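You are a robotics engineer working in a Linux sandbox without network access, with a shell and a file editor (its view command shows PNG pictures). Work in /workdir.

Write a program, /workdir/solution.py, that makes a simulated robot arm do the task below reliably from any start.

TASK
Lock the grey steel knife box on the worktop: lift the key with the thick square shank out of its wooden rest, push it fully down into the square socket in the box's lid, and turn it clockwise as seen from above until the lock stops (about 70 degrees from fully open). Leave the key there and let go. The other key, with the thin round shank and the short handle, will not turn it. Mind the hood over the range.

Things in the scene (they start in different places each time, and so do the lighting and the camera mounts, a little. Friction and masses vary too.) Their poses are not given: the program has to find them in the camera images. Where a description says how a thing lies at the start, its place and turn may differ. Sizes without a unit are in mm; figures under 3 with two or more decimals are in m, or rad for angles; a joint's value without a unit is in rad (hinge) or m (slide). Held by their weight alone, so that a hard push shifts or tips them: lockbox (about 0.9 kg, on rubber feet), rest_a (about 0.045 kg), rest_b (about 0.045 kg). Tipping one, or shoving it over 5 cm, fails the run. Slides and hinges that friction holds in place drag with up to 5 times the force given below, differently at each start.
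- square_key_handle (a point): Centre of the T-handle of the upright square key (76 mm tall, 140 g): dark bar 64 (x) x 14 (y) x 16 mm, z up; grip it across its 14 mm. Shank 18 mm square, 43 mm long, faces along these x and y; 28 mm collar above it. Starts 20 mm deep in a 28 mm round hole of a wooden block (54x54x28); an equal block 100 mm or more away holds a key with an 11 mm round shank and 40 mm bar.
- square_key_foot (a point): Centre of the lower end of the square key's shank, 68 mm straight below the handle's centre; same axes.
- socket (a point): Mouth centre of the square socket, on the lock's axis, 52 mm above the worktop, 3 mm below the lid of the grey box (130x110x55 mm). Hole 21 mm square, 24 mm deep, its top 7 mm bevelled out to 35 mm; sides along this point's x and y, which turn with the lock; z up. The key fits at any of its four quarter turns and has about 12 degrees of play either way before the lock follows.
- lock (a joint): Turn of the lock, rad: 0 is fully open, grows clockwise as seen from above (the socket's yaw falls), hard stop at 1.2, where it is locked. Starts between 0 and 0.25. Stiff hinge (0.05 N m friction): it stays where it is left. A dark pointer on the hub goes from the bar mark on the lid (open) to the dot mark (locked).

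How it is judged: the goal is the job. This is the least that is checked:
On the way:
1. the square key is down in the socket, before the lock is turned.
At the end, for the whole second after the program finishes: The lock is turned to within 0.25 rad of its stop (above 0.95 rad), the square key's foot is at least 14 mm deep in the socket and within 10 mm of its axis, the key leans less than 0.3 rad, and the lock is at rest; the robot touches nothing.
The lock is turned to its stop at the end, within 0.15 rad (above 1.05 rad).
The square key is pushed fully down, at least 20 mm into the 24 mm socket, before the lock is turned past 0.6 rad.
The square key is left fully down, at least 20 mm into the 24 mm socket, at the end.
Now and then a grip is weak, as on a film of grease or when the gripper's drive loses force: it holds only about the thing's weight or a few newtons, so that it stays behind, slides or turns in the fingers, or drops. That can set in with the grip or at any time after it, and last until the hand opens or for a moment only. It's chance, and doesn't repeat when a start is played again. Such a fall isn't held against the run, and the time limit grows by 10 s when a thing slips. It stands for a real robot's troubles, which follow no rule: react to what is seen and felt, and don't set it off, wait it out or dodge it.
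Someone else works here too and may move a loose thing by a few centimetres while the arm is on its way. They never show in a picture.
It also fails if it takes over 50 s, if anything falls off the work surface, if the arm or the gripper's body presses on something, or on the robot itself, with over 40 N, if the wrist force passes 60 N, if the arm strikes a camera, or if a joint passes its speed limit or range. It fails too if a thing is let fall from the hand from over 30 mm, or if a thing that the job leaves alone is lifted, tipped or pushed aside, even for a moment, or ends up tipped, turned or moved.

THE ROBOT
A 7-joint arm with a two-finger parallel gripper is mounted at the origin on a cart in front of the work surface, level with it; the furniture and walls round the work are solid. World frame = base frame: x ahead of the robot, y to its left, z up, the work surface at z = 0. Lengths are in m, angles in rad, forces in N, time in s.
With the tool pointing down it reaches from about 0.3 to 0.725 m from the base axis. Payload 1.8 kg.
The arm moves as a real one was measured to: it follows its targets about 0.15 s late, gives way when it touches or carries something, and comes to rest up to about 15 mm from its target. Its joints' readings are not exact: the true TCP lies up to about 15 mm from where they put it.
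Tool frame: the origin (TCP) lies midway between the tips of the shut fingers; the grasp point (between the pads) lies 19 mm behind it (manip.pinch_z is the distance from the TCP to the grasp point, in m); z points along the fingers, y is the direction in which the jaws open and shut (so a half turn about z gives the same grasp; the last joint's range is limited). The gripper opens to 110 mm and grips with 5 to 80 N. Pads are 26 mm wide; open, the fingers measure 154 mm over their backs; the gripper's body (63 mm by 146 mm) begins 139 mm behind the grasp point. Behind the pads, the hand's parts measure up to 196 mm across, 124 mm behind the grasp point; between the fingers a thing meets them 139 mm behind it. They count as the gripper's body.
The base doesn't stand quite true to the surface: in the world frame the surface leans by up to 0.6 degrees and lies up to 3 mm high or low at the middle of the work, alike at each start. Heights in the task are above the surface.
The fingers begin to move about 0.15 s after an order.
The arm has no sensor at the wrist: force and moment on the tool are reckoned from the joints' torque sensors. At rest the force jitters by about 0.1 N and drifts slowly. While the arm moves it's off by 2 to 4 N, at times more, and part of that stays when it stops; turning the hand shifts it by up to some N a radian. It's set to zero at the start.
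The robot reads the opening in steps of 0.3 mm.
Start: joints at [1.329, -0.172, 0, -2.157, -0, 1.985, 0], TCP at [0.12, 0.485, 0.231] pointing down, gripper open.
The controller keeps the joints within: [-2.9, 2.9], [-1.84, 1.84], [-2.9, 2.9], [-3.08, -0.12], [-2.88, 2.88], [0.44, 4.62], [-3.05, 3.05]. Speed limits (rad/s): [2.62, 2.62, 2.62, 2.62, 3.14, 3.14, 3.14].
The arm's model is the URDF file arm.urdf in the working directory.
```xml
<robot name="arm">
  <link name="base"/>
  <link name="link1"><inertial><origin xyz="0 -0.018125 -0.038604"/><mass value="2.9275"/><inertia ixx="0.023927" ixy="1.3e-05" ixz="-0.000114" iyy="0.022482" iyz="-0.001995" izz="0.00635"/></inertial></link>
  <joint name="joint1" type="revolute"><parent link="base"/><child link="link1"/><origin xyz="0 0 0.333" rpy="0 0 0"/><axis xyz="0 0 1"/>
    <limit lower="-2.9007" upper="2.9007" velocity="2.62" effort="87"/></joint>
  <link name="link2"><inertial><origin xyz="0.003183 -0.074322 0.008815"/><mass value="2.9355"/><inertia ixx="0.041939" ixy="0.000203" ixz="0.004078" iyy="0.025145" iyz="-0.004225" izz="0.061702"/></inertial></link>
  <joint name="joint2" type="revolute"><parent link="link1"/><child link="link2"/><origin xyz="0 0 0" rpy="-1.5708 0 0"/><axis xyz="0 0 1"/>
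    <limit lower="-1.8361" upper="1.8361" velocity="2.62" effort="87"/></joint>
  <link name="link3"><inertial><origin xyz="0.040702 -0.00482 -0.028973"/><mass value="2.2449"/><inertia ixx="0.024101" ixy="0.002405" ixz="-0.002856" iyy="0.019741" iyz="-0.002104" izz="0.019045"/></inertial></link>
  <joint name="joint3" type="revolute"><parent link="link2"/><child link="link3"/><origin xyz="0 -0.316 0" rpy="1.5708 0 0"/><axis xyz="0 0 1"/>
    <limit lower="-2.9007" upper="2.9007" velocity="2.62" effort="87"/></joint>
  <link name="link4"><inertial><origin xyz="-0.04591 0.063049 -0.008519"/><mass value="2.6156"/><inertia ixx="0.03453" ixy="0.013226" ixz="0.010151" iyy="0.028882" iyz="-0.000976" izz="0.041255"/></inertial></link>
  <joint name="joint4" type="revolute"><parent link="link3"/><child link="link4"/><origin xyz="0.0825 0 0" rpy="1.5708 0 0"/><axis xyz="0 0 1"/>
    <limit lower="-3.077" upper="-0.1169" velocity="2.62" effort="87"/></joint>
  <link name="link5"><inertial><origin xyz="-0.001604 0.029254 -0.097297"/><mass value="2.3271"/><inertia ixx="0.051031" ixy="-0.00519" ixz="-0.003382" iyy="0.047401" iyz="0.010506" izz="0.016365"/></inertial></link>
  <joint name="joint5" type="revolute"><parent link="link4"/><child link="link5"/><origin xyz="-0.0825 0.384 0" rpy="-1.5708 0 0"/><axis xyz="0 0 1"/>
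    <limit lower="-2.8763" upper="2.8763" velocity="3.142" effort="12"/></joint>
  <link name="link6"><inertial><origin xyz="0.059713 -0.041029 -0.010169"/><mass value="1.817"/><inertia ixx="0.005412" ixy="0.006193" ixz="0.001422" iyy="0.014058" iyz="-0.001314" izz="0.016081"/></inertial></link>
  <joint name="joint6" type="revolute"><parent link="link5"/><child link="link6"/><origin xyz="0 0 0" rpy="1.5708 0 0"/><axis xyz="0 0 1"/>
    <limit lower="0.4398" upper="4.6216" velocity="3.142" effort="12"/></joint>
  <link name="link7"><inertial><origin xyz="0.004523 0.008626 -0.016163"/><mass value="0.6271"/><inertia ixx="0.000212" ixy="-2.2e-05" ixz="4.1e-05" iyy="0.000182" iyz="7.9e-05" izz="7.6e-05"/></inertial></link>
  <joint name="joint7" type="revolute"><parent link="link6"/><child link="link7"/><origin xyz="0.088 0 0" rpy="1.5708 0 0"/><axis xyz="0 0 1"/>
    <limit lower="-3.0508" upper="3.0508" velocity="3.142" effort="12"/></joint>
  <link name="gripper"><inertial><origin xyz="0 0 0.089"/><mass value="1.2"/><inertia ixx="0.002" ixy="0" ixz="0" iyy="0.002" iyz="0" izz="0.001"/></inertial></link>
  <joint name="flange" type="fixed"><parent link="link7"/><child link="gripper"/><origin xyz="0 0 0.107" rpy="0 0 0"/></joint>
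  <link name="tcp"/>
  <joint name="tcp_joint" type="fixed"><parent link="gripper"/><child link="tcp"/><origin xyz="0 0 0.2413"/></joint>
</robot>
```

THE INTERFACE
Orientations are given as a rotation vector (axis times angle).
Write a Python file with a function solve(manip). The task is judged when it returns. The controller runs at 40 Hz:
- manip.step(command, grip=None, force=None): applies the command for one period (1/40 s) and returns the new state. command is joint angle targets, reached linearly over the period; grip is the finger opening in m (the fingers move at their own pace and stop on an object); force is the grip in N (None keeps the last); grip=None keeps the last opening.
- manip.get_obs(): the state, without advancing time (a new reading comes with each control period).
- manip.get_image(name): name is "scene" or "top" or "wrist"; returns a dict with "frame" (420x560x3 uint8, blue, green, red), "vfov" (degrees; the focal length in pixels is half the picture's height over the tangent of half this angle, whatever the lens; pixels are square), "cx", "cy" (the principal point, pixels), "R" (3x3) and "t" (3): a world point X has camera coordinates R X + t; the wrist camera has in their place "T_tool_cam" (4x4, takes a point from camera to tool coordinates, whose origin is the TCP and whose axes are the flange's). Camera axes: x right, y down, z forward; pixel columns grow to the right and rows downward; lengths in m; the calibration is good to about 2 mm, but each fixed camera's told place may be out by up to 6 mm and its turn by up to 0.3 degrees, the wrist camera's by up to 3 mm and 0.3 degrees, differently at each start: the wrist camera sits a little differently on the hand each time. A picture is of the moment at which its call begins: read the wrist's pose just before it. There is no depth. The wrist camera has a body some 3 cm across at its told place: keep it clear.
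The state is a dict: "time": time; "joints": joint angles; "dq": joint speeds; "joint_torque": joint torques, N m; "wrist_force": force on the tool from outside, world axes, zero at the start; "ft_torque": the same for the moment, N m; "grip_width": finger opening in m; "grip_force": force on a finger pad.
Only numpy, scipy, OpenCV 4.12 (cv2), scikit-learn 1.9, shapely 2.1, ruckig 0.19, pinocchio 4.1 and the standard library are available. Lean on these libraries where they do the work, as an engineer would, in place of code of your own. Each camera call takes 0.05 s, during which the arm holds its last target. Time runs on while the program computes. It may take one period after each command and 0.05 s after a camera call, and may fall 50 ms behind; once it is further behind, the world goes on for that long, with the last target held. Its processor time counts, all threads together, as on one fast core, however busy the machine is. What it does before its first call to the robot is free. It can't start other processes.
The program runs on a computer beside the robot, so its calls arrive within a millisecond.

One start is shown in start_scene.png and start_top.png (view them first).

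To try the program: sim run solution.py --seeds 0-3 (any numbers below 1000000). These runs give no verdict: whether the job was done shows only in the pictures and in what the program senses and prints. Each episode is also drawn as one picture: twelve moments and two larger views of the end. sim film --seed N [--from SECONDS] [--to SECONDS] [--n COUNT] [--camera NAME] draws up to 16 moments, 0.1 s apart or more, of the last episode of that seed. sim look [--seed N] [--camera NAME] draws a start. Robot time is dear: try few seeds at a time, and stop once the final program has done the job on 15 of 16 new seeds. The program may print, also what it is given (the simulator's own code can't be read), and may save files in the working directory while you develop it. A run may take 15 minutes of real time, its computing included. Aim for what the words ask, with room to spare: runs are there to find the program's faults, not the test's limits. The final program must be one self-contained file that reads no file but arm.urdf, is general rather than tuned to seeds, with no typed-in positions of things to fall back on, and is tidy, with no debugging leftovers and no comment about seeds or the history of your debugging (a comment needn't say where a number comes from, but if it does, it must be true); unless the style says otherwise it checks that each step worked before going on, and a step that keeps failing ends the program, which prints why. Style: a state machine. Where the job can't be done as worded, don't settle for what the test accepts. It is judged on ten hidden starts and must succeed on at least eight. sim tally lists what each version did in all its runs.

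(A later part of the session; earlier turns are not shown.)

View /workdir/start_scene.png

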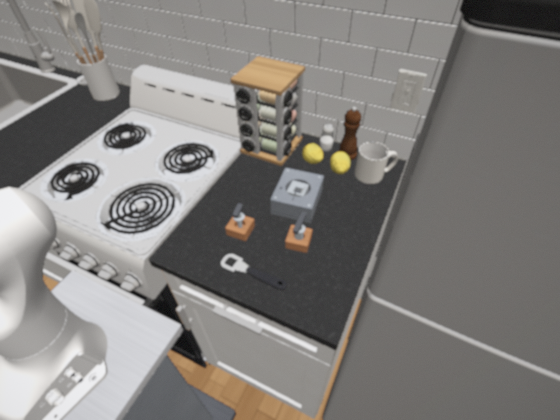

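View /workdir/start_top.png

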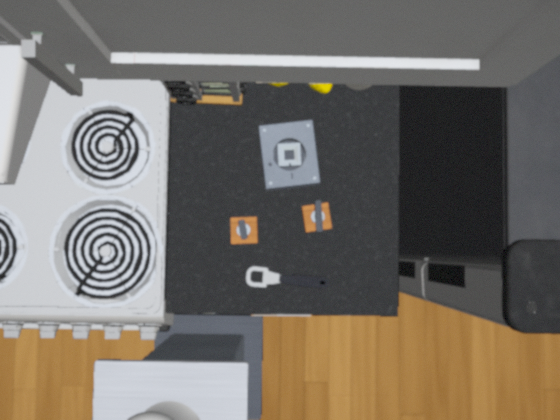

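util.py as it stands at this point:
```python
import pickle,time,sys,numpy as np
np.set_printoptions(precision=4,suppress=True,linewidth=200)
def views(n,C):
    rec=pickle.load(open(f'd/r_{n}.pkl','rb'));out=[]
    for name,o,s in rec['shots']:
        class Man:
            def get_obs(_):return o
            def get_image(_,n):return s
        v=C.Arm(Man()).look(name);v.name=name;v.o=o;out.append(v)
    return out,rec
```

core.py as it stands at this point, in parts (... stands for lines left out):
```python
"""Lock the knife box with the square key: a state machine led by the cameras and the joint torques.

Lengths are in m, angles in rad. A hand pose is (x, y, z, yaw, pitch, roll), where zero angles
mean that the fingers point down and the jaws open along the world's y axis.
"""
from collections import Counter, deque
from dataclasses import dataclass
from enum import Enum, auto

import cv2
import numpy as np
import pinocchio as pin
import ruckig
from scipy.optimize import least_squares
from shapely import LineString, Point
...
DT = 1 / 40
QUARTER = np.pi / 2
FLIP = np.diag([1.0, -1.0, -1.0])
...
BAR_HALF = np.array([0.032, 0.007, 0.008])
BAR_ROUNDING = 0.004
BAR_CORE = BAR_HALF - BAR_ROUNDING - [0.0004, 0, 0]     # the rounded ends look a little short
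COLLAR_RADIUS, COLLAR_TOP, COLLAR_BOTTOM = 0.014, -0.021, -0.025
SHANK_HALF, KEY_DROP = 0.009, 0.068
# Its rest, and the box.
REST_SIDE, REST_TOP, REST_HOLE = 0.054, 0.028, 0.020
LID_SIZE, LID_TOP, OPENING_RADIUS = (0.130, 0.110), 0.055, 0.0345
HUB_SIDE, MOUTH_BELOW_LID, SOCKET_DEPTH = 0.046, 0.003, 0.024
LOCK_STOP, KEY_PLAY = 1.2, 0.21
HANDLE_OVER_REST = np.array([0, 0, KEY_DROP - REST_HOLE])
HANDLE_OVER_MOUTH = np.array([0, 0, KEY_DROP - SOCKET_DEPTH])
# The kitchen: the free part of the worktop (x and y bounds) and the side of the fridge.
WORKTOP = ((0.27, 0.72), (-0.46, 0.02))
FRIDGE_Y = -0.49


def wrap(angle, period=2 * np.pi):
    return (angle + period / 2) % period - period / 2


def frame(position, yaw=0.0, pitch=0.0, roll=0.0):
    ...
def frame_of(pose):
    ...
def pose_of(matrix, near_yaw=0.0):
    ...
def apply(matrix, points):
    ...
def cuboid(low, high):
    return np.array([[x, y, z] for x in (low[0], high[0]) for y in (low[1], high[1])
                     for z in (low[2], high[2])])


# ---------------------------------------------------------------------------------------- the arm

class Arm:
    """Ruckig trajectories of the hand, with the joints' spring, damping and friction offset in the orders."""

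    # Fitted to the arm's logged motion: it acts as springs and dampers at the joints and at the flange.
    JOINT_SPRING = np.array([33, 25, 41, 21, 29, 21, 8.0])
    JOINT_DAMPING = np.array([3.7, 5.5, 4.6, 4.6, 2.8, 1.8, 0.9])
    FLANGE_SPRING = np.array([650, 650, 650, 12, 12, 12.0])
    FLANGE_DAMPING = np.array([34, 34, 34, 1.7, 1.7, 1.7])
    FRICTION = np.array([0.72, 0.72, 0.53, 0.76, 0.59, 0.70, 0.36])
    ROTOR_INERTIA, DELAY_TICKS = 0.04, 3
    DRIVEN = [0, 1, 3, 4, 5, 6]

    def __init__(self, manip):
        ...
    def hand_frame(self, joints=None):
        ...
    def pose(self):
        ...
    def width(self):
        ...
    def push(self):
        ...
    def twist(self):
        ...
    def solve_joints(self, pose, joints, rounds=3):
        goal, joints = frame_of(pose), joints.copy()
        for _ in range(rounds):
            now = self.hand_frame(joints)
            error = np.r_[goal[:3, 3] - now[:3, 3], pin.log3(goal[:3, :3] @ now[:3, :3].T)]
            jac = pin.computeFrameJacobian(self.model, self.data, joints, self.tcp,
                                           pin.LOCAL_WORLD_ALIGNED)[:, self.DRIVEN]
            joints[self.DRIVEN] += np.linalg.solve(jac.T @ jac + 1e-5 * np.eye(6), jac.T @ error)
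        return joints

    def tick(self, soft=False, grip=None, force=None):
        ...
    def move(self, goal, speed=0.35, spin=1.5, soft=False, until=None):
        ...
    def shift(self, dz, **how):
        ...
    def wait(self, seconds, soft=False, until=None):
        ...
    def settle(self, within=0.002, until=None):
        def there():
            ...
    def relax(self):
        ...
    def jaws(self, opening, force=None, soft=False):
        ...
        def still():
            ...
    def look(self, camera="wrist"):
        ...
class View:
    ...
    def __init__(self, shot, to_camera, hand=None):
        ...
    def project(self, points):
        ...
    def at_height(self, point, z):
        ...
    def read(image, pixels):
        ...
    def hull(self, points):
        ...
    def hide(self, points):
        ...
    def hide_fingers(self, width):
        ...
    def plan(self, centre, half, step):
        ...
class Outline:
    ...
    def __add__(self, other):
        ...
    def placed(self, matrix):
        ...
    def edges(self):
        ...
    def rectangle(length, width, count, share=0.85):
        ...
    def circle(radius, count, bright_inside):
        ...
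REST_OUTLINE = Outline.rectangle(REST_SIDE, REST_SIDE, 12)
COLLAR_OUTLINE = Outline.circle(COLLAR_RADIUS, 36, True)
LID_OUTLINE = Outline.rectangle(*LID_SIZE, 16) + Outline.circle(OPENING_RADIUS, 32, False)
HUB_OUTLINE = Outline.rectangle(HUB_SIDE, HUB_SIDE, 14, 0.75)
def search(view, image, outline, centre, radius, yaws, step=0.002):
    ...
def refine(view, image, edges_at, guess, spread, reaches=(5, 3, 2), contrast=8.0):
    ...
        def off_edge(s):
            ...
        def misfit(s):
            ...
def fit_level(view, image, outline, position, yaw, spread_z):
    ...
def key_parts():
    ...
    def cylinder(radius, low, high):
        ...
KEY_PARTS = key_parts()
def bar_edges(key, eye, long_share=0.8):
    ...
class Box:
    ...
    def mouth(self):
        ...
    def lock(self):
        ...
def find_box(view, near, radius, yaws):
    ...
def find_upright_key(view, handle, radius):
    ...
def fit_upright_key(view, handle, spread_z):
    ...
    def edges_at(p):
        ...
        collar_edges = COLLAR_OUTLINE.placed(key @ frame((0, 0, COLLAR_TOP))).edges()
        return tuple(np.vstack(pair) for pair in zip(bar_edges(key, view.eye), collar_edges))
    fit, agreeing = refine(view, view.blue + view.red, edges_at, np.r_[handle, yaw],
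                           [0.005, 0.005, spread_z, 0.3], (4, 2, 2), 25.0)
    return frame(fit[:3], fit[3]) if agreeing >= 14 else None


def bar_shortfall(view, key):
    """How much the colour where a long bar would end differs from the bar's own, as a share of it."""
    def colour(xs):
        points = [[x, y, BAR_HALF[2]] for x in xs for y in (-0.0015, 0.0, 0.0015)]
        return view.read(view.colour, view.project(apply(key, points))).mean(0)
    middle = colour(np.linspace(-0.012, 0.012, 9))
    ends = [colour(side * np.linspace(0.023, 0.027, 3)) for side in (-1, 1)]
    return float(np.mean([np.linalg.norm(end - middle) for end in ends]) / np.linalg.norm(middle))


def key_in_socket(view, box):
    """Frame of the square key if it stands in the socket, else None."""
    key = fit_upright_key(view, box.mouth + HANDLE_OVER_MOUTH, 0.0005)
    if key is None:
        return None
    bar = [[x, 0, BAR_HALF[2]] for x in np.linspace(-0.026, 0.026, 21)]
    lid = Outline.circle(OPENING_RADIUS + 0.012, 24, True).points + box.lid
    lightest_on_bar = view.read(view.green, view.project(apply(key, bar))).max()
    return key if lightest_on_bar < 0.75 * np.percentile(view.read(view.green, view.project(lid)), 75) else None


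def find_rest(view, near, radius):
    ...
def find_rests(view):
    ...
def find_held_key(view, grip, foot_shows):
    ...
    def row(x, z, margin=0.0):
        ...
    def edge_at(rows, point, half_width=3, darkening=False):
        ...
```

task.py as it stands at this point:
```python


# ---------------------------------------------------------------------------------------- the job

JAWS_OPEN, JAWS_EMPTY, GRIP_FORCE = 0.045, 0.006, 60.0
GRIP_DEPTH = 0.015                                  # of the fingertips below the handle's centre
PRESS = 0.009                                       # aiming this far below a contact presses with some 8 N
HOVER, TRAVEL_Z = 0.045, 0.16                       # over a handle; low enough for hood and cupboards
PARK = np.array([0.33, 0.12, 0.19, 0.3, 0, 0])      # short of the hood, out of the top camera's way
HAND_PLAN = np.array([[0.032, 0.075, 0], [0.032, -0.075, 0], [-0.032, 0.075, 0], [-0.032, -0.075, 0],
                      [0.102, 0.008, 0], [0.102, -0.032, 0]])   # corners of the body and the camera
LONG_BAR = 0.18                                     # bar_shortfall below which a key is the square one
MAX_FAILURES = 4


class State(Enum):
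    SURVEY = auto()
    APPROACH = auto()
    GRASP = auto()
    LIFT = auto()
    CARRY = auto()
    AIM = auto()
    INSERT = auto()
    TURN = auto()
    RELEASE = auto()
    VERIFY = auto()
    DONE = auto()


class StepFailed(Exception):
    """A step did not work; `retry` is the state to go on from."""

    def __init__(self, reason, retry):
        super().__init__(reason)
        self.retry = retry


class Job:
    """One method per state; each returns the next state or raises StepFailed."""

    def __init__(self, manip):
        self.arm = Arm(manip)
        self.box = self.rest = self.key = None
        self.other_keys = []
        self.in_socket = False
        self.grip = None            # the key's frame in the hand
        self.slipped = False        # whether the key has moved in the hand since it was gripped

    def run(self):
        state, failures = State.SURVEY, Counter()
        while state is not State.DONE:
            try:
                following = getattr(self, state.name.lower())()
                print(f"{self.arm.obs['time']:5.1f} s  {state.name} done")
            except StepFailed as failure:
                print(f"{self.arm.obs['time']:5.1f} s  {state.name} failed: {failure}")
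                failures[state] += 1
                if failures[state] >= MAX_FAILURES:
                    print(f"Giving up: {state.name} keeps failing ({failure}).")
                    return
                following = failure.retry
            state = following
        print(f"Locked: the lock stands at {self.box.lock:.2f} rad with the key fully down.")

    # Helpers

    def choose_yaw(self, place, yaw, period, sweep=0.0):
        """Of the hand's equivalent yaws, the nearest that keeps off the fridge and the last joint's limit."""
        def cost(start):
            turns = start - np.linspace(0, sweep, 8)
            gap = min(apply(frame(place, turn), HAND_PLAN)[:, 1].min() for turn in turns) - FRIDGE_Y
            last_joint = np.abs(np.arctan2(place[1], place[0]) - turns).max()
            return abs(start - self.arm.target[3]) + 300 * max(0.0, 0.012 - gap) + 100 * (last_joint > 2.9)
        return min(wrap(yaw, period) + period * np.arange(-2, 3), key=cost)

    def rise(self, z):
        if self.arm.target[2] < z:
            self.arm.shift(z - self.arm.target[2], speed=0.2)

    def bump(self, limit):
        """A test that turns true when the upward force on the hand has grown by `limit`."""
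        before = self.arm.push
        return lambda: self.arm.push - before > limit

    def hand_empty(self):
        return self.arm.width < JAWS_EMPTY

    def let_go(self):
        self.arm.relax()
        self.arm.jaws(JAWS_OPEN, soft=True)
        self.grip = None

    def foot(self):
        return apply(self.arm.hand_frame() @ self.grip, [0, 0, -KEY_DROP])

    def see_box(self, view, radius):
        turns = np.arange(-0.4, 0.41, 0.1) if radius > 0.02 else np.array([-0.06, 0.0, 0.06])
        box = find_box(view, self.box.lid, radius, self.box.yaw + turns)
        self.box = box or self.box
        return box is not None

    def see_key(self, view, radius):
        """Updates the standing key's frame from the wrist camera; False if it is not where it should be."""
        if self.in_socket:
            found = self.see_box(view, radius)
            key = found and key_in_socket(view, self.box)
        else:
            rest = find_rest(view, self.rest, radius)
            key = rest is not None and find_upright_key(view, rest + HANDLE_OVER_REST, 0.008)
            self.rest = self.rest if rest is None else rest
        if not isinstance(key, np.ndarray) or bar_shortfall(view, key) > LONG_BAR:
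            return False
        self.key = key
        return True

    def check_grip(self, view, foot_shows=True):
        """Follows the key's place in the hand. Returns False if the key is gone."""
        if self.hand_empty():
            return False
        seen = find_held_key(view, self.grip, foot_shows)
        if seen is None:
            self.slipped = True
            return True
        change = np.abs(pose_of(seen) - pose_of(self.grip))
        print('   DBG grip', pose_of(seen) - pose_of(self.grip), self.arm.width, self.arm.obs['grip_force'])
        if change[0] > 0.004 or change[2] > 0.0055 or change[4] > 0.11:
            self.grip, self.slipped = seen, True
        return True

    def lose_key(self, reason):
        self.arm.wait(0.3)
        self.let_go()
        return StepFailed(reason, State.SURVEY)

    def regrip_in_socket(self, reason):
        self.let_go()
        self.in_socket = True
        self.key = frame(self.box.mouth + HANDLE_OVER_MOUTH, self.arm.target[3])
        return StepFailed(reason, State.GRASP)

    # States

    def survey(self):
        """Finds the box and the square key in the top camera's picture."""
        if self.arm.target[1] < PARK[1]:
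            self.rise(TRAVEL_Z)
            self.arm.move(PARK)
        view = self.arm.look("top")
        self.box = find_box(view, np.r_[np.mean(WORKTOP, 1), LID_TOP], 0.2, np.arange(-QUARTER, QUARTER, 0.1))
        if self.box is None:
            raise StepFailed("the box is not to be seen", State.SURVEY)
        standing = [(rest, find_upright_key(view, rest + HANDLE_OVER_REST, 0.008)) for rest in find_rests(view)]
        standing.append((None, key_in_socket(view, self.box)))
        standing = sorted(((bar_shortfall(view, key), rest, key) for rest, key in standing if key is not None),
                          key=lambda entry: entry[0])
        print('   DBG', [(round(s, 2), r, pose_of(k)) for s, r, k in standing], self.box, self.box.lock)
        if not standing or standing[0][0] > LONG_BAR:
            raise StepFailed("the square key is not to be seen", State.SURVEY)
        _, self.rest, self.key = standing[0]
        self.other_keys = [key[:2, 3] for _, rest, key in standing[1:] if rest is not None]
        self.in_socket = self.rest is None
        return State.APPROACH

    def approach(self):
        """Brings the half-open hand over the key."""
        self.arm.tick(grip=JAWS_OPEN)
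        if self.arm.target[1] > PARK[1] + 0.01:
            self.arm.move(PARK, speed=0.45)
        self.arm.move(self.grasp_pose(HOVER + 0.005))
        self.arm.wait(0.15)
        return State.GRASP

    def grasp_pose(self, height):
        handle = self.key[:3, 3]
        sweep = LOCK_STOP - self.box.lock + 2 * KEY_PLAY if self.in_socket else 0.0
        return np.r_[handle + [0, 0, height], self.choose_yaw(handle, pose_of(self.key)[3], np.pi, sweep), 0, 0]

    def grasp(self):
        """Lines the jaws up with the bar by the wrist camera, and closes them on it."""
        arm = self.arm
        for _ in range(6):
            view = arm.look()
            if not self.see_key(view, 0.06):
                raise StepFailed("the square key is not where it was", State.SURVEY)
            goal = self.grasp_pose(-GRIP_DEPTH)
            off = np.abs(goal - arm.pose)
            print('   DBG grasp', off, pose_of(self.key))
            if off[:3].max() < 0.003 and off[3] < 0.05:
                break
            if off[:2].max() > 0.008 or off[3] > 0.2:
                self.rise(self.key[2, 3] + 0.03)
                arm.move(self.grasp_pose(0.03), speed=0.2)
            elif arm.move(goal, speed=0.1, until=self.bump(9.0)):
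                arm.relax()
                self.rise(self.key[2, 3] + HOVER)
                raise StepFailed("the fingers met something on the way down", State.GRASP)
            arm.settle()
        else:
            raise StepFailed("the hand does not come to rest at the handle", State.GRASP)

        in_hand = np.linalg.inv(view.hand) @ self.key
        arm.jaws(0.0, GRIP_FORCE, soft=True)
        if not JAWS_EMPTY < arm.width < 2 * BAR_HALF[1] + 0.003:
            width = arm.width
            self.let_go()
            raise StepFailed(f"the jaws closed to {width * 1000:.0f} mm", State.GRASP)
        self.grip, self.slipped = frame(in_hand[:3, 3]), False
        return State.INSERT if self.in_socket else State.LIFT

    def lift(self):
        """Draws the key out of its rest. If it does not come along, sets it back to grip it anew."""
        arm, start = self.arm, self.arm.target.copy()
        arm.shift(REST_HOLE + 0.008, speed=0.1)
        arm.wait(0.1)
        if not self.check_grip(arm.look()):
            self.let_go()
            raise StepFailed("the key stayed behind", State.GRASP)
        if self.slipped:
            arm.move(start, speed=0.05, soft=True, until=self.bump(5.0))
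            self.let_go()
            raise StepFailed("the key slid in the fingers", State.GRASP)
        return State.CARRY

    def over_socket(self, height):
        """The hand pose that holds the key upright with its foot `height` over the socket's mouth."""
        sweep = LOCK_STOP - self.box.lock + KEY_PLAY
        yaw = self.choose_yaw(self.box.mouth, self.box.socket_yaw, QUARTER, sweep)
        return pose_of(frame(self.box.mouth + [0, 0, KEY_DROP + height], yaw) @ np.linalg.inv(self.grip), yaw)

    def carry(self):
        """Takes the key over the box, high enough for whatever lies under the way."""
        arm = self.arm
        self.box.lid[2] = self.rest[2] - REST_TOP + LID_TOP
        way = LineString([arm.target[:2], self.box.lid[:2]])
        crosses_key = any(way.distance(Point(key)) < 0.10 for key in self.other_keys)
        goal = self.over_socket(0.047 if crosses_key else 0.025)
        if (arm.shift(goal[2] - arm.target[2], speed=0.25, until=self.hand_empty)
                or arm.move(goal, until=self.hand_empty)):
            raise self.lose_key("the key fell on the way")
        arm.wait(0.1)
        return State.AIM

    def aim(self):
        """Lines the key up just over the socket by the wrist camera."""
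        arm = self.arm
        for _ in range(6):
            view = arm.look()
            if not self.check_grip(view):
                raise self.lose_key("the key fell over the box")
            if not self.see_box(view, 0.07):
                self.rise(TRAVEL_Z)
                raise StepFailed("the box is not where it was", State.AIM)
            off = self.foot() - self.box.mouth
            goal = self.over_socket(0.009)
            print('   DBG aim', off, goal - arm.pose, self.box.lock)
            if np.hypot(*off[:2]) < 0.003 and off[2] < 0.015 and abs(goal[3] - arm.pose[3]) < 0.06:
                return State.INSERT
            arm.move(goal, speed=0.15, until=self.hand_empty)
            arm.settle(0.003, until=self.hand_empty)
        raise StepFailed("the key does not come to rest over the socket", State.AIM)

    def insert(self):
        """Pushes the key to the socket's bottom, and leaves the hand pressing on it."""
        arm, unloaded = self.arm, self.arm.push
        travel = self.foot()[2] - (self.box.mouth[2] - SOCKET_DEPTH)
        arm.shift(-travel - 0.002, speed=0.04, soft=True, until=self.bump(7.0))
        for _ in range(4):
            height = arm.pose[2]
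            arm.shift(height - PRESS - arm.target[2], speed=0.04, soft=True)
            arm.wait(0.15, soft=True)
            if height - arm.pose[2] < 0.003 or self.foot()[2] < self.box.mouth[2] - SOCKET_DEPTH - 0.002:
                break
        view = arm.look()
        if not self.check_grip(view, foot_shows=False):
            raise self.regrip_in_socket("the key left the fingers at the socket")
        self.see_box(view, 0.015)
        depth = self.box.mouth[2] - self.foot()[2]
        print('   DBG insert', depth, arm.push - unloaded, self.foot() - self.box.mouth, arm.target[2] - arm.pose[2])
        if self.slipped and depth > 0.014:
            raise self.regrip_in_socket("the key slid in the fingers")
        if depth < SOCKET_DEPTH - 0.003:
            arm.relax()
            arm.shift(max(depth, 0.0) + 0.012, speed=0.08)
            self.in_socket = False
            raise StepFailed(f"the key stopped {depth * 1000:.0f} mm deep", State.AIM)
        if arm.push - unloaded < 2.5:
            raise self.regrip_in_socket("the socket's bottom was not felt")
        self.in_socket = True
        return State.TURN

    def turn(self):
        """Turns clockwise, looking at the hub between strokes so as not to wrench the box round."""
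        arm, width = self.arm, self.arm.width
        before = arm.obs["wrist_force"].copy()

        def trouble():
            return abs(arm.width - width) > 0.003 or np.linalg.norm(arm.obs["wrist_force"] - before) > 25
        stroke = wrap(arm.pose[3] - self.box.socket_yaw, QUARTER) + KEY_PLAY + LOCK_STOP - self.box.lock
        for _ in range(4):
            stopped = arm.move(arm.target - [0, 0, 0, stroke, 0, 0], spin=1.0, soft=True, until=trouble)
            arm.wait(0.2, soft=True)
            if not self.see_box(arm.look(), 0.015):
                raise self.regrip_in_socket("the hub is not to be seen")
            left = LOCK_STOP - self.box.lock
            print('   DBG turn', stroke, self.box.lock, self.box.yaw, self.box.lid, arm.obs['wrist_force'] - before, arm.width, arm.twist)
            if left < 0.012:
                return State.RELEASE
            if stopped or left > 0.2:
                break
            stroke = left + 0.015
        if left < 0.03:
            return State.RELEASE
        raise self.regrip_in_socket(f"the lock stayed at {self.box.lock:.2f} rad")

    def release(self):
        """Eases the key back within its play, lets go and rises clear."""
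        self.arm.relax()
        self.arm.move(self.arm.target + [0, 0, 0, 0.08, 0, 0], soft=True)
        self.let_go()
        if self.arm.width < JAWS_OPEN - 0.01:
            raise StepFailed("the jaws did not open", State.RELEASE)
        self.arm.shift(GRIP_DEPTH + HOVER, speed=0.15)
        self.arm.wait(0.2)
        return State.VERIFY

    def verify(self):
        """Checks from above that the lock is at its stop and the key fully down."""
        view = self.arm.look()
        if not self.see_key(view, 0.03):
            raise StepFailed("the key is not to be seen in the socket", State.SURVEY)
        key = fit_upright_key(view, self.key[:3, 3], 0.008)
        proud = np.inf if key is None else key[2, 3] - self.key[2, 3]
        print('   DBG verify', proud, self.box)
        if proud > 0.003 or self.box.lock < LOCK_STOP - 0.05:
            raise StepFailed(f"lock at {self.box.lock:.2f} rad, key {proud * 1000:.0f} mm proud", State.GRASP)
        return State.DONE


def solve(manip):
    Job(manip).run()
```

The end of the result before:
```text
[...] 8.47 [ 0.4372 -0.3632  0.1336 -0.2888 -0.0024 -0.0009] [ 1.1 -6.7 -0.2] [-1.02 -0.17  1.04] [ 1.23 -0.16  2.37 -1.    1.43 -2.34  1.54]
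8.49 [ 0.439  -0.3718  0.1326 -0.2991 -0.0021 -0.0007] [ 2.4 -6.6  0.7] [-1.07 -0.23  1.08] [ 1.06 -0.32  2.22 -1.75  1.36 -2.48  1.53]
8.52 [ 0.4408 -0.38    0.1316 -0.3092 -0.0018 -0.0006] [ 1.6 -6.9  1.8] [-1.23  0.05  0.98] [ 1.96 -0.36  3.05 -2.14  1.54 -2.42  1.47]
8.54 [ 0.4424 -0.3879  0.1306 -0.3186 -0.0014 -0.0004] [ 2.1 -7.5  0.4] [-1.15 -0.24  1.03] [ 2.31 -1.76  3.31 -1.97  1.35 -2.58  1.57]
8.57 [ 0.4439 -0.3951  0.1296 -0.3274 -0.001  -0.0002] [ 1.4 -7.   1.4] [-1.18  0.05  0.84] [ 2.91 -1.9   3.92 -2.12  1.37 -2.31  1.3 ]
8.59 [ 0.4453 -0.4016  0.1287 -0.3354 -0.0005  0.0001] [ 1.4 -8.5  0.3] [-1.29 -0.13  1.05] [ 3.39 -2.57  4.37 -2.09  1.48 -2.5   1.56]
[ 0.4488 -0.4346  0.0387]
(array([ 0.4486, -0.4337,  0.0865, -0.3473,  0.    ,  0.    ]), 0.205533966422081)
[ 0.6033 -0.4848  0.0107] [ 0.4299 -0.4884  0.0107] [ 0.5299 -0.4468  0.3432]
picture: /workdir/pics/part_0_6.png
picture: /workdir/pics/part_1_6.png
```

```bash
cd /workdir; python - <<'E'
s=open('core.py').read()
s=s.replace('''# The kitchen: the free part of the worktop (x and y bounds) and the side of the fridge.
WORKTOP = ((0.27, 0.72), (-0.46, 0.02))
FRIDGE_Y = -0.49
''','''# The kitchen: the free part of the worktop (x and y bounds), the side of the fridge,
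# and the top corner of the spice rack that is nearest to the work.
WORKTOP = ((0.25, 0.71), (-0.475, 0.015))
FRIDGE_Y = -0.475
RACK_CORNER = np.array([0.70, -0.14, 0.25])
''')
a=s.index("def bar_shortfall");b=s.index("def key_in_socket")
s=s[:a]+'''def bar_shortfall(view, key):
    """How much the colour where a long bar would end differs from the bar's own, as a share of it."""
    def pixels(xs):
        return view.project(apply(key, [[x, y, BAR_HALF[2]] for x in xs for y in (-0.0015, 0.0, 0.0015)]))
    middle = np.median(view.read(view.colour, pixels(np.linspace(-0.012, 0.012, 9))), 0)
    ends = [pixels(side * np.linspace(0.023, 0.027, 3)) for side in (-1, 1)]
    unlike = [np.linalg.norm(view.read(view.colour, end).mean(0) - middle)
              for end in ends if view.read(view.clear, end).min() > 0.99]
    return float(np.mean(unlike) / np.linalg.norm(middle)) if unlike else np.inf


'''+s[b:]
open('core.py','w').write(s)

s=open('task.py').read()
s=s.replace("0.045, 0.006, 60.0","0.056, 0.006, 60.0")
a=s.index("HAND_PLAN");b=s.index("LONG_BAR =")
s=s[:a]+'''HAND_CORNERS = np.vstack([cuboid((-0.013, -0.032, 0.0), (0.013, 0.032, 0.0)),         # fingertips
                          cuboid((-0.020, -0.073, 0.11), (0.020, 0.073, 0.16)),       # finger roots
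                          cuboid((-0.032, -0.074, 0.158), (0.032, 0.074, 0.24)),      # body
                          cuboid((0.066, -0.030, 0.20), (0.102, 0.006, 0.24)),        # camera
                          cuboid((-0.045, -0.070, 0.24), (0.070, 0.045, 0.30))])      # last link
CLEARANCE = 0.008
'''+s[b:]
s=s.replace('''class State(Enum)''','''def fridge_gap(pose):
    return apply(frame_of(pose), HAND_CORNERS)[:, 1].min() - FRIDGE_Y


def awkwardness(poses):
    """Zero if the hand keeps off fridge and spice rack in these poses, with the last joint in range."""
    poses = np.atleast_2d(poses)
    corners = np.array([apply(frame_of(pose), HAND_CORNERS) for pose in poses])
    gap = min(corners[..., 1].min() - FRIDGE_Y, ((RACK_CORNER - corners) * [1, 1, -1]).max(-1).min())
    last_joint = np.abs(np.arctan2(poses[:, 1], poses[:, 0]) - poses[:, 3]).max()
    return 1000 * max(0.0, CLEARANCE - gap) + 100 * (last_joint > 2.8)


def swept(pose, angle):
    """The poses of a hand that turns clockwise by `angle`."""
    return np.linspace(pose, pose - [0, 0, 0, angle, 0, 0], 8 if angle else 1)


class State(Enum)''')
a=s.index("    def choose_yaw");b=s.index("    def rise")
s=s[:a]+'''    def travel(self, goal, **how):
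        """Moves to `goal`, stepping away from the fridge first if the hand would brush it on the way."""
        start = self.arm.target
        gaps = [fridge_gap(pose) for pose in np.linspace(start, goal, 15)]
        lack = min(CLEARANCE, gaps[0], gaps[-1]) - min(gaps)
        aside = np.array([0, lack, 0, 0, 0, 0])
        way = [start + aside, goal + aside, goal] if lack > 0.003 else [goal]
        return any(self.arm.move(pose, **how) for pose in way)

'''+s[b:]
a=s.index("    def grasp_pose");b=s.index("        in_hand = np")
s=s[:a]+'''    def grasp_pose(self):
        """The hand's pose for gripping the standing key.

        Beside the fridge the hand leans back about the jaws' axis. That only helps with the bar
        askew to the fridge, so the closing jaws may have to swivel the key in its round hole.
        """
        handle, key_yaw = self.key[:3, 3], wrap(pose_of(self.key)[3], np.pi)
        sweep = LOCK_STOP - self.box.lock + 2 * KEY_PLAY if self.in_socket else 0.0
        leans, swivels = ([0.0], [0.0]) if self.in_socket else ([0.0, -0.3, -0.45, -0.6], [0.0, -0.3, 0.3, -0.55, 0.55])
        choices = []
        for half_turns, lean, swivel in product((-1, 0, 1), leans, swivels):
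            yaw = key_yaw + half_turns * np.pi + swivel
            pose = np.r_[apply(frame(handle, yaw, lean), [0, 0, -GRIP_DEPTH - 0.006 * lean]), yaw, lean, 0]
            change = np.abs(pose - self.arm.target)[3:].sum()
            choices.append((awkwardness(swept(pose, sweep)) + 3 * abs(lean) + 1.5 * abs(swivel) + 0.5 * change, pose))
        return min(choices, key=lambda choice: choice[0])[1]

    def grasp(self):
        """Lines the jaws up with the bar by the wrist camera, and closes them on it."""
        arm = self.arm
        for _ in range(7):
            view = arm.look()
            if not self.see_key(view, 0.06):
                raise StepFailed("the square key is not where it was", State.SURVEY)
            goal = self.grasp_pose()
            off = np.abs(goal - arm.pose)
            print('   DBG grasp', off, pose_of(self.key), goal[3:5])
            if off[:3].max() < 0.003 and off[3:].max() < 0.05:
                break
            if off[:2].max() > 0.008 or off[3:].max() > 0.15:
                self.rise(goal[2] + HOVER - 0.01)
                self.travel(above(goal, HOVER - 0.01), speed=0.2)
            elif arm.move(goal, speed=0.1, until=self.bump(9.0)):
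                arm.relax()
                self.rise(goal[2] + HOVER)
                raise StepFailed("the fingers met something on the way down", State.GRASP)
            arm.settle()
        else:
            raise StepFailed("the hand does not come to rest at the handle", State.GRASP)

'''+s[b:]
s=s.replace("frame(in_hand[:3, 3]), False","frame(in_hand[:3, 3], pitch=-goal[4]), False")
s=s.replace("self.arm.move(self.grasp_pose(HOVER + 0.005))","self.travel(above(self.grasp_pose(), HOVER + 0.005))")
s=s.replace("0.045, 0.16     ","0.06, 0.16      ").replace("GRIP_DEPTH + HOVER","HOVER").replace("# over a handle;","# over a grip;")
s=s.replace("            self.arm.move(PARK)\n","            self.travel(PARK)\n")
s=s.replace("def swept(","def above(pose, height):\n    return pose + [0, 0, height, 0, 0, 0]\n\n\ndef swept(")
s=s.replace('''        sweep = LOCK_STOP - self.box.lock + KEY_PLAY
        yaw = self.choose_yaw(self.box.mouth, self.box.socket_yaw, QUARTER, sweep)
        return pose_of(frame(self.box.mouth + [0, 0, KEY_DROP + height], yaw) @ np.linalg.inv(self.grip), yaw)
''','''        def hand(yaw, foot_height):
            key = frame(self.box.mouth + [0, 0, KEY_DROP + foot_height], yaw)
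            return pose_of(key @ np.linalg.inv(self.grip), yaw)

        def cost(yaw):
            if self.leaning():
                return awkwardness(hand(yaw, -SOCKET_DEPTH)) + abs(yaw + 0.4)
            turning = swept(hand(yaw, -SOCKET_DEPTH), LOCK_STOP - self.box.lock + KEY_PLAY)
            return awkwardness(turning) + abs(yaw - self.arm.target[3])
        return hand(min(wrap(self.box.socket_yaw, QUARTER) + QUARTER * np.arange(-2, 3), key=cost), height)
''')
s=s.replace("    def let_go(","    def leaning(self):\n        return abs(pose_of(self.grip)[4]) > 0.2\n\n    def let_go(")
s=s.replace("find_held_key(view, self.grip, foot_shows)","find_held_key(view, self.grip, foot_shows and not self.leaning())")
s=s.replace("or arm.move(goal, until=self.hand_empty)","or self.travel(goal, until=self.hand_empty)")
s=s.replace("            arm.move(goal, speed=0.15, until=self.hand_empty)","            self.travel(goal, speed=0.15, until=self.hand_empty)")
s=s.replace('''        self.in_socket = True
        return State.TURN''','''        self.in_socket = True
        if self.leaning():
            self.let_go()
            return State.GRASP
        return State.TURN''')
s=s.replace('''        self.key = frame(self.box.mouth + HANDLE_OVER_MOUTH, self.arm.target[3])
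''','')
open('task.py','w').write(s)
E
sed -i 's/^from enum import Enum, auto/from enum import Enum, auto\nfrom itertools import product/' core.py
cat > build.sh <<'E'
cat core.py task.py > full.py && cat full.py harness.py > dev.py && python - <<'P'
import ast,builtins,sys
src=open('full.py').read();t=ast.parse(src);import full
defined=set(dir(full))|set(dir(builtins))
for n in ast.walk(t):
    if isinstance(n,ast.Name) and isinstance(n.ctx,ast.Store):defined.add(n.id)
    if isinstance(n,ast.arg):defined.add(n.arg)
    if isinstance(n,(ast.FunctionDef,ast.ExceptHandler)):defined.add(n.name)
bad={n.id for n in ast.walk(t) if isinstance(n,ast.Name) and n.id not in defined}
print('undefined',bad);sys.exit(bool(bad))
P
E
cat > t4.py <<'E'
from full import *;from util import *
class Man:
    def get_obs(s):return dict(joints=np.array([1.329,-.168,0,-2.156,0,1.985,0]))
j=Job(Man());j.box=Box(np.array([.5,-.25,.06]),0,0)
for y in(-.37,-.39,-.41,-.435):
  for k in(-1,-.5,-.1,.1,.5,1):
    j.arm.target=PARK.copy();j.key=frame((.5,y,.083),k);t=time.process_time();p=j.grasp_pose();t=time.process_time()-t
    q=np.array([.35,-.62,0,-2.66,0,2.04,.05]);mx=0
    for s in np.linspace(PARK,p,40):
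        q2=j.arm.solve_joints(s,q);mx=max(mx,abs(q2-q).max());q=q2
    print(y,k,p[3:5],round(fridge_gap(p),3),q.round(2),round(mx,2),round(t,3))
E
bash build.sh && python t4.py
```

```text
undefined set()
-0.37 -1 [2.1416 0.    ] 0.038 [-0.64  0.35  0.   -1.92 -0.    2.27 -2.78] 0.09 0.003
-0.37 -0.5 [-0.5  0. ] 0.01 [-0.64  0.35  0.   -1.92 -0.    2.27 -0.14] 0.04 0.002
-0.37 -0.1 [-0.1  0. ] 0.028 [-0.64  0.35  0.   -1.92 -0.    2.27 -0.54] 0.04 0.002
-0.37 0.1 [0.1 0. ] 0.028 [-0.64  0.35  0.   -1.92 -0.    2.27 -0.74] 0.04 0.002
-0.37 0.5 [0.5 0. ] 0.022 [-0.64  0.35  0.   -1.92 -0.    2.27 -1.14] 0.04 0.002
-0.37 1 [1. 0.] 0.029 [-0.64  0.35  0.   -1.92 -0.    2.27 -1.64] 0.06 0.002
-0.39 -1 [1.8416 0.    ] 0.03 [-0.66  0.39  0.   -1.86 -0.    2.25 -2.5 ] 0.08 0.002
-0.39 -0.5 [0.05 0.  ] 0.009 [-0.66  0.39  0.   -1.86 -0.    2.25 -0.71] 0.05 0.002
-0.39 -0.1 [-0.1  0. ] 0.008 [-0.66  0.39  0.   -1.86 -0.    2.25 -0.56] 0.05 0.002
-0.39 0.1 [0.1 0. ] 0.008 [-0.66  0.39  0.   -1.86 -0.    2.25 -0.76] 0.05 0.002
-0.39 0.5 [-0.05  0.  ] 0.009 [-0.66  0.39  0.   -1.86 -0.    2.25 -0.61] 0.05 0.002
-0.39 1 [1. 0.] 0.009 [-0.66  0.39  0.   -1.86 -0.    2.25 -1.66] 0.06 0.002
-0.41 -1 [1.8416 0.    ] 0.01 [-0.69  0.42  0.   -1.81 -0.    2.23 -2.53] 0.08 0.002
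-0.41 -0.5 [-0.5  -0.45] 0.013 [-0.67  0.21  0.   -2.34  0.45  2.97 -0.59] 0.04 0.002
-0.41 -0.1 [-0.65 -0.3 ] 0.009 [-0.69  0.24  0.   -2.21  0.03  2.75 -0.07] 0.04 0.002
-0.41 0.1 [-0.45 -0.45] 0.01 [-0.67  0.21  0.   -2.33  0.52  2.95 -0.71] 0.04 0.002
-0.41 0.5 [-2.3416 -0.3   ] 0.021 [-0.56  0.48  0.   -1.73 -0.35  2.12  1.98] 0.08 0.002
-0.41 1 [1.55 0.  ] 0.019 [-0.69  0.42  0.   -1.81 -0.    2.23 -2.24] 0.07 0.002
-0.435 -1 [-1.   -0.45] 0.008 [-0.72  0.25  0.   -2.26 -0.55  2.91  0.79] 0.07 0.002
-0.435 -0.5 [-1.05 -0.45] 0.009 [-0.72  0.25  0.   -2.25 -0.59  2.88  0.88] 0.07 0.002
-0.435 -0.1 [-0.65 -0.6 ] 0.004 [-0.57  0.27  0.   -2.29  1.21  3.19 -1.14] 0.11 0.002
-0.435 0.1 [-2.4916 -0.6   ] 0.004 [-0.47  0.72  0.   -1.38 -0.55  1.78  2.23] 0.14 0.002
-0.435 0.5 [-2.0916 -0.45  ] 0.009 [-0.53  0.47  0.   -1.78 -0.56  2.18  1.9 ] 0.08 0.002
-0.435 1 [-2.1416 -0.45  ] 0.008 [-0.53  0.49  0.   -1.75 -0.55  2.15  1.93] 0.09 0.002
```

```bash
cd /workdir; python - <<'E'
s=open('core.py').read()
s=s.replace('''            jac = pin.computeFrameJacobian(self.model, self.data, joints, self.tcp,
                                           pin.LOCAL_WORLD_ALIGNED)[:, self.DRIVEN]
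            joints[self.DRIVEN] += np.linalg.solve(jac.T @ jac + 1e-5 * np.eye(6), jac.T @ error)''','''            jac = pin.computeFrameJacobian(self.model, self.data, joints, self.tcp,
                                           pin.LOCAL_WORLD_ALIGNED) @ self.COUPLING
            joints += self.COUPLING @ np.linalg.solve(jac.T @ jac + 1e-5 * np.eye(6), jac.T @ error)''')
s=s.replace("    DRIVEN = [0, 1, 3, 4, 5, 6]\n","    # Joint 3 follows joint 5, which settles the redundancy and spares a leaning wrist its singularity.\n    COUPLING = np.insert(np.eye(6), 2, [0, 0, 0, 0.6, 0, 0], axis=0)\n")
open('core.py','w').write(s)
s=open('task.py').read()
s=s.replace("abs(yaw + 0.4)","abs(yaw + 1.0)")
open('task.py','w').write(s)
E
cat > t5.py <<'E'
from full import *;from util import *
class Man:
    def get_obs(s):return dict(joints=np.array([1.329,-.168,0,-2.156,0,1.985,0]))
a=Arm(Man());rng=np.random.default_rng(0)
G=[np.array([rng.uniform(.4,.62),rng.uniform(-.43,-.05),rng.uniform(.07,.15),rng.uniform(-2.5,-.3),-rng.uniform(.3,.6),0]) for _ in range(200)]
for c in(-1.5,-1,-.6,0,.6,1,1.5):
    a.COUPLING[2,3]=c;R=[]
    for p in G:
        q=np.array([.35,-.62,0,-2.66,0,2.04,.05]);q=a.solve_joints(PARK,q,6);mx=0
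        for s in np.linspace(PARK,p,40):
            q2=a.solve_joints(s,q);mx=max(mx,abs(q2-q).max());q=q2
        J=pin.computeFrameJacobian(a.model,a.data,q,a.tcp,pin.LOCAL_WORLD_ALIGNED)@a.COUPLING
        R.append([mx,np.linalg.svd(J)[1][-1],q[3],abs(q[4])])
    R=np.array(R);print(c,np.percentile(R[:,0],[50,90,100]),np.percentile(R[:,1],[0,10,50]),R[:,2].min(),R[:,3].max())
E
bash build.sh && python t5.py
```

```text
undefined set()
-1.5 [  0.3988  47.4609 207.5875] [0.0016 0.0207 0.0805] -58.59029275777112 234.3829305391467
-1 [ 0.0759  0.4513 58.9344] [0.0008 0.0329 0.1067] -35.07298664820301 42.85438649013343
-0.6 [0.0706 0.1049 0.2461] [0.0364 0.0829 0.1515] -3.0089183256700927 1.425241802714085
0 [0.0678 0.0938 0.2406] [0.0295 0.0977 0.1717] -2.971919573193031 1.3134065508415147
0.6 [0.0642 0.0889 0.2402] [0.0315 0.0878 0.1586] -2.9119274875936054 1.411102124539338
1 [  0.0833  48.4952 229.3436] [0.0035 0.0612 0.1497] -79.50270813016753 144.79773039270856
1.5 [  0.168    0.6364 227.5482] [0.0163 0.0889 0.1659] -26.766287413113066 125.21528663884239
```

```bash
cd /workdir; python - <<'E'
s=open('core.py').read()
s=s.replace(" @ self.COUPLING\n            joints += self.COUPLING @ np","[:, self.DRIVEN]\n            joints[self.DRIVEN] += np")
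s=s.replace("    # Joint 3 follows joint 5, which settles the redundancy and spares a leaning wrist its singularity.\n    COUPLING = np.insert(np.eye(6), 2, [0, 0, 0, 0.6, 0, 0], axis=0)\n","    DRIVEN = [0, 1, 3, 4, 5, 6]         # joint 3 is kept still, which settles the redundancy\n")
open('core.py','w').write(s)
E
bash build.sh && python t4.py >/dev/null && sim run dev.py --seeds 5-6 | cut -c1-250
```

```text
undefined set()
seed 5: ran (12.1 s, 0.2 s of it while the program computed)
  peaks (forces smoothed over 0.04 s; joint_speed as a share of its limit): {'wrist_N': 5.07, 'joint_speed': 0.8}
  printed:
       DBG [(0.01, array([ 0.4945, -0.4045,  0.0282]), array([ 0.495 , -0.4048,  0.0762, -0.0056,  0.    ,  0.    ])), (0.37, array([ 0.3918, -0.0614,  0.0282]), array([ 0.3919, -0.0611,  0.0762, -0.0033,  0.    ,  0.    ]))] Box(lid=array([ 0.4815, 
      0.0 s  SURVEY done
      3.8 s  APPROACH done
       DBG grasp [0.0046 0.0077 0.0541 0.009  0.1509 0.0013] [ 0.4997 -0.4158  0.0824 -0.0029  0.      0.    ] [-0.5529 -0.45  ]
       DBG grasp [0.0028 0.0021 0.0461 0.0033 0.0018 0.0003] [ 0.5013 -0.4145  0.0832 -0.0012  0.      0.    ] [-0.5512 -0.45  ]
       DBG grasp [0.0025 0.0007 0.0021 0.0043 0.004  0.0014] [ 0.5023 -0.4135  0.083  -0.0004  0.      0.    ] [-0.5504 -0.45  ]
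      7.0 s  GRASP done
       DBG grip [0.0025 0.     0.002  0.     0.     0.    ] 0.011781999999999999 59.999377622107204
      7.6 s  LIFT done
      9.6 s  CARRY done
       DBG grip [0.0015 0.     0.002  0.     0.     0.    ] 0.011781999999999999 59.99938239167477
       DBG aim [-0.0094  0.013   0.0241] [ 0.0091 -0.0139 -0.0152  0.0067  0.0166  0.0012] 0.07632387775814908
       DBG grip [0.0015 0.     0.002  0.     0.     0.    ] 0.011781999999999999 59.99924908248431
     10.7 s  AIM failed: the box is not where it was
       DBG grip [0.003 0.    0.004 0.    0.    0.   ] 0.011781999999999999 59.999281891973624
     10.7 s  AIM failed: the box is not where it was
       DBG grip [0.003 0.    0.004 0.    0.    0.   ] 0.011781999999999999 59.99932285036721
     10.7 s  AIM failed: the box is not where it was
       DBG grip [0.0005 0.     0.     0.     0.     0.    ] 0.011781999999999999 59.99933447300009
     10.8 s  AIM failed: the box is not where it was
    Giving up: AIM keeps failing (the box is not where it was).
    record 15
seed 6: ran (10.7 s, 0.2 s of it while the program computed)
  peaks (forces smoothed over 0.04 s; joint_speed as a share of its limit): {'wrist_N': 4.55, 'joint_speed': 0.8}
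  printed:
       DBG [(0.01, array([ 0.4492, -0.4237,  0.0282]), array([ 0.4495, -0.4239,  0.0762, -0.3572,  0.    ,  0.    ])), (0.39, array([ 0.4097, -0.1337,  0.0283]), array([ 0.41  , -0.1333,  0.0763,  0.2937, -0.    ,  0.    ]))] Box(lid=array([ 0.5021, 
      0.0 s  SURVEY done
      3.9 s  APPROACH done
       DBG grasp [0.0003 0.0016 0.0528 0.2323 0.0014 0.0004] [ 0.4514 -0.4291  0.0855 -0.3472  0.      0.    ] [-0.8972 -0.45  ]
       DBG grasp [0.0016 0.0012 0.0479 0.0155 0.0011 0.0014] [ 0.4515 -0.4287  0.0861 -0.3463  0.      0.    ] [-0.8963 -0.45  ]
       DBG grasp [0.002  0.0006 0.0024 0.0047 0.0028 0.0005] [ 0.4523 -0.4279  0.0853 -0.3432  0.      0.    ] [-0.8932 -0.45  ]
      6.5 s  GRASP done
       DBG grip [0.0015 0.     0.001  0.     0.     0.    ] 0.011508 59.99572810847894
      7.1 s  LIFT done
      8.8 s  CARRY done
       DBG grip [0.001 0.    0.001 0.    0.    0.   ] 0.011508 59.99563265912002
      9.2 s  AIM failed: the box is not where it was
       DBG grip [0.001 0.    0.001 0.    0.    0.   ] 0.011508 59.99569989267911
      9.2 s  AIM failed: the box is not where it was
       DBG grip [0.001 0.    0.001 0.    0.    0.   ] 0.011508 59.99575440735498
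      9.3 s  AIM failed: the box is not where it was
       DBG grip [0.001 0.    0.001 0.    0.    0.   ] 0.011508 59.99566625003354
      9.3 s  AIM failed: the box is not where it was
    Giving up: AIM keeps failing (the box is not where it was).
    record 14
seed 5 drawn, picture: /workdir/pics/film_18_5.png
seed 6 drawn, picture: /workdir/pics/film_18_6.png
2 run
```

```bash
cd /workdir; cat > t6.py <<'E'
from util import *;import full;from full import *
I=[]
for n,ids in((15,(3,5,6)),(14,(3,4,5))):
    V,_=views(n,full)
    for i in ids:I.append((V[i].colour*(.7+.3*V[i].clear[...,None])).astype(np.uint8))
cv2.imwrite('m.png',np.vstack([np.hstack(I[:3]),np.hstack(I[3:])]))
E
python t6.py
```

View /workdir/m.png

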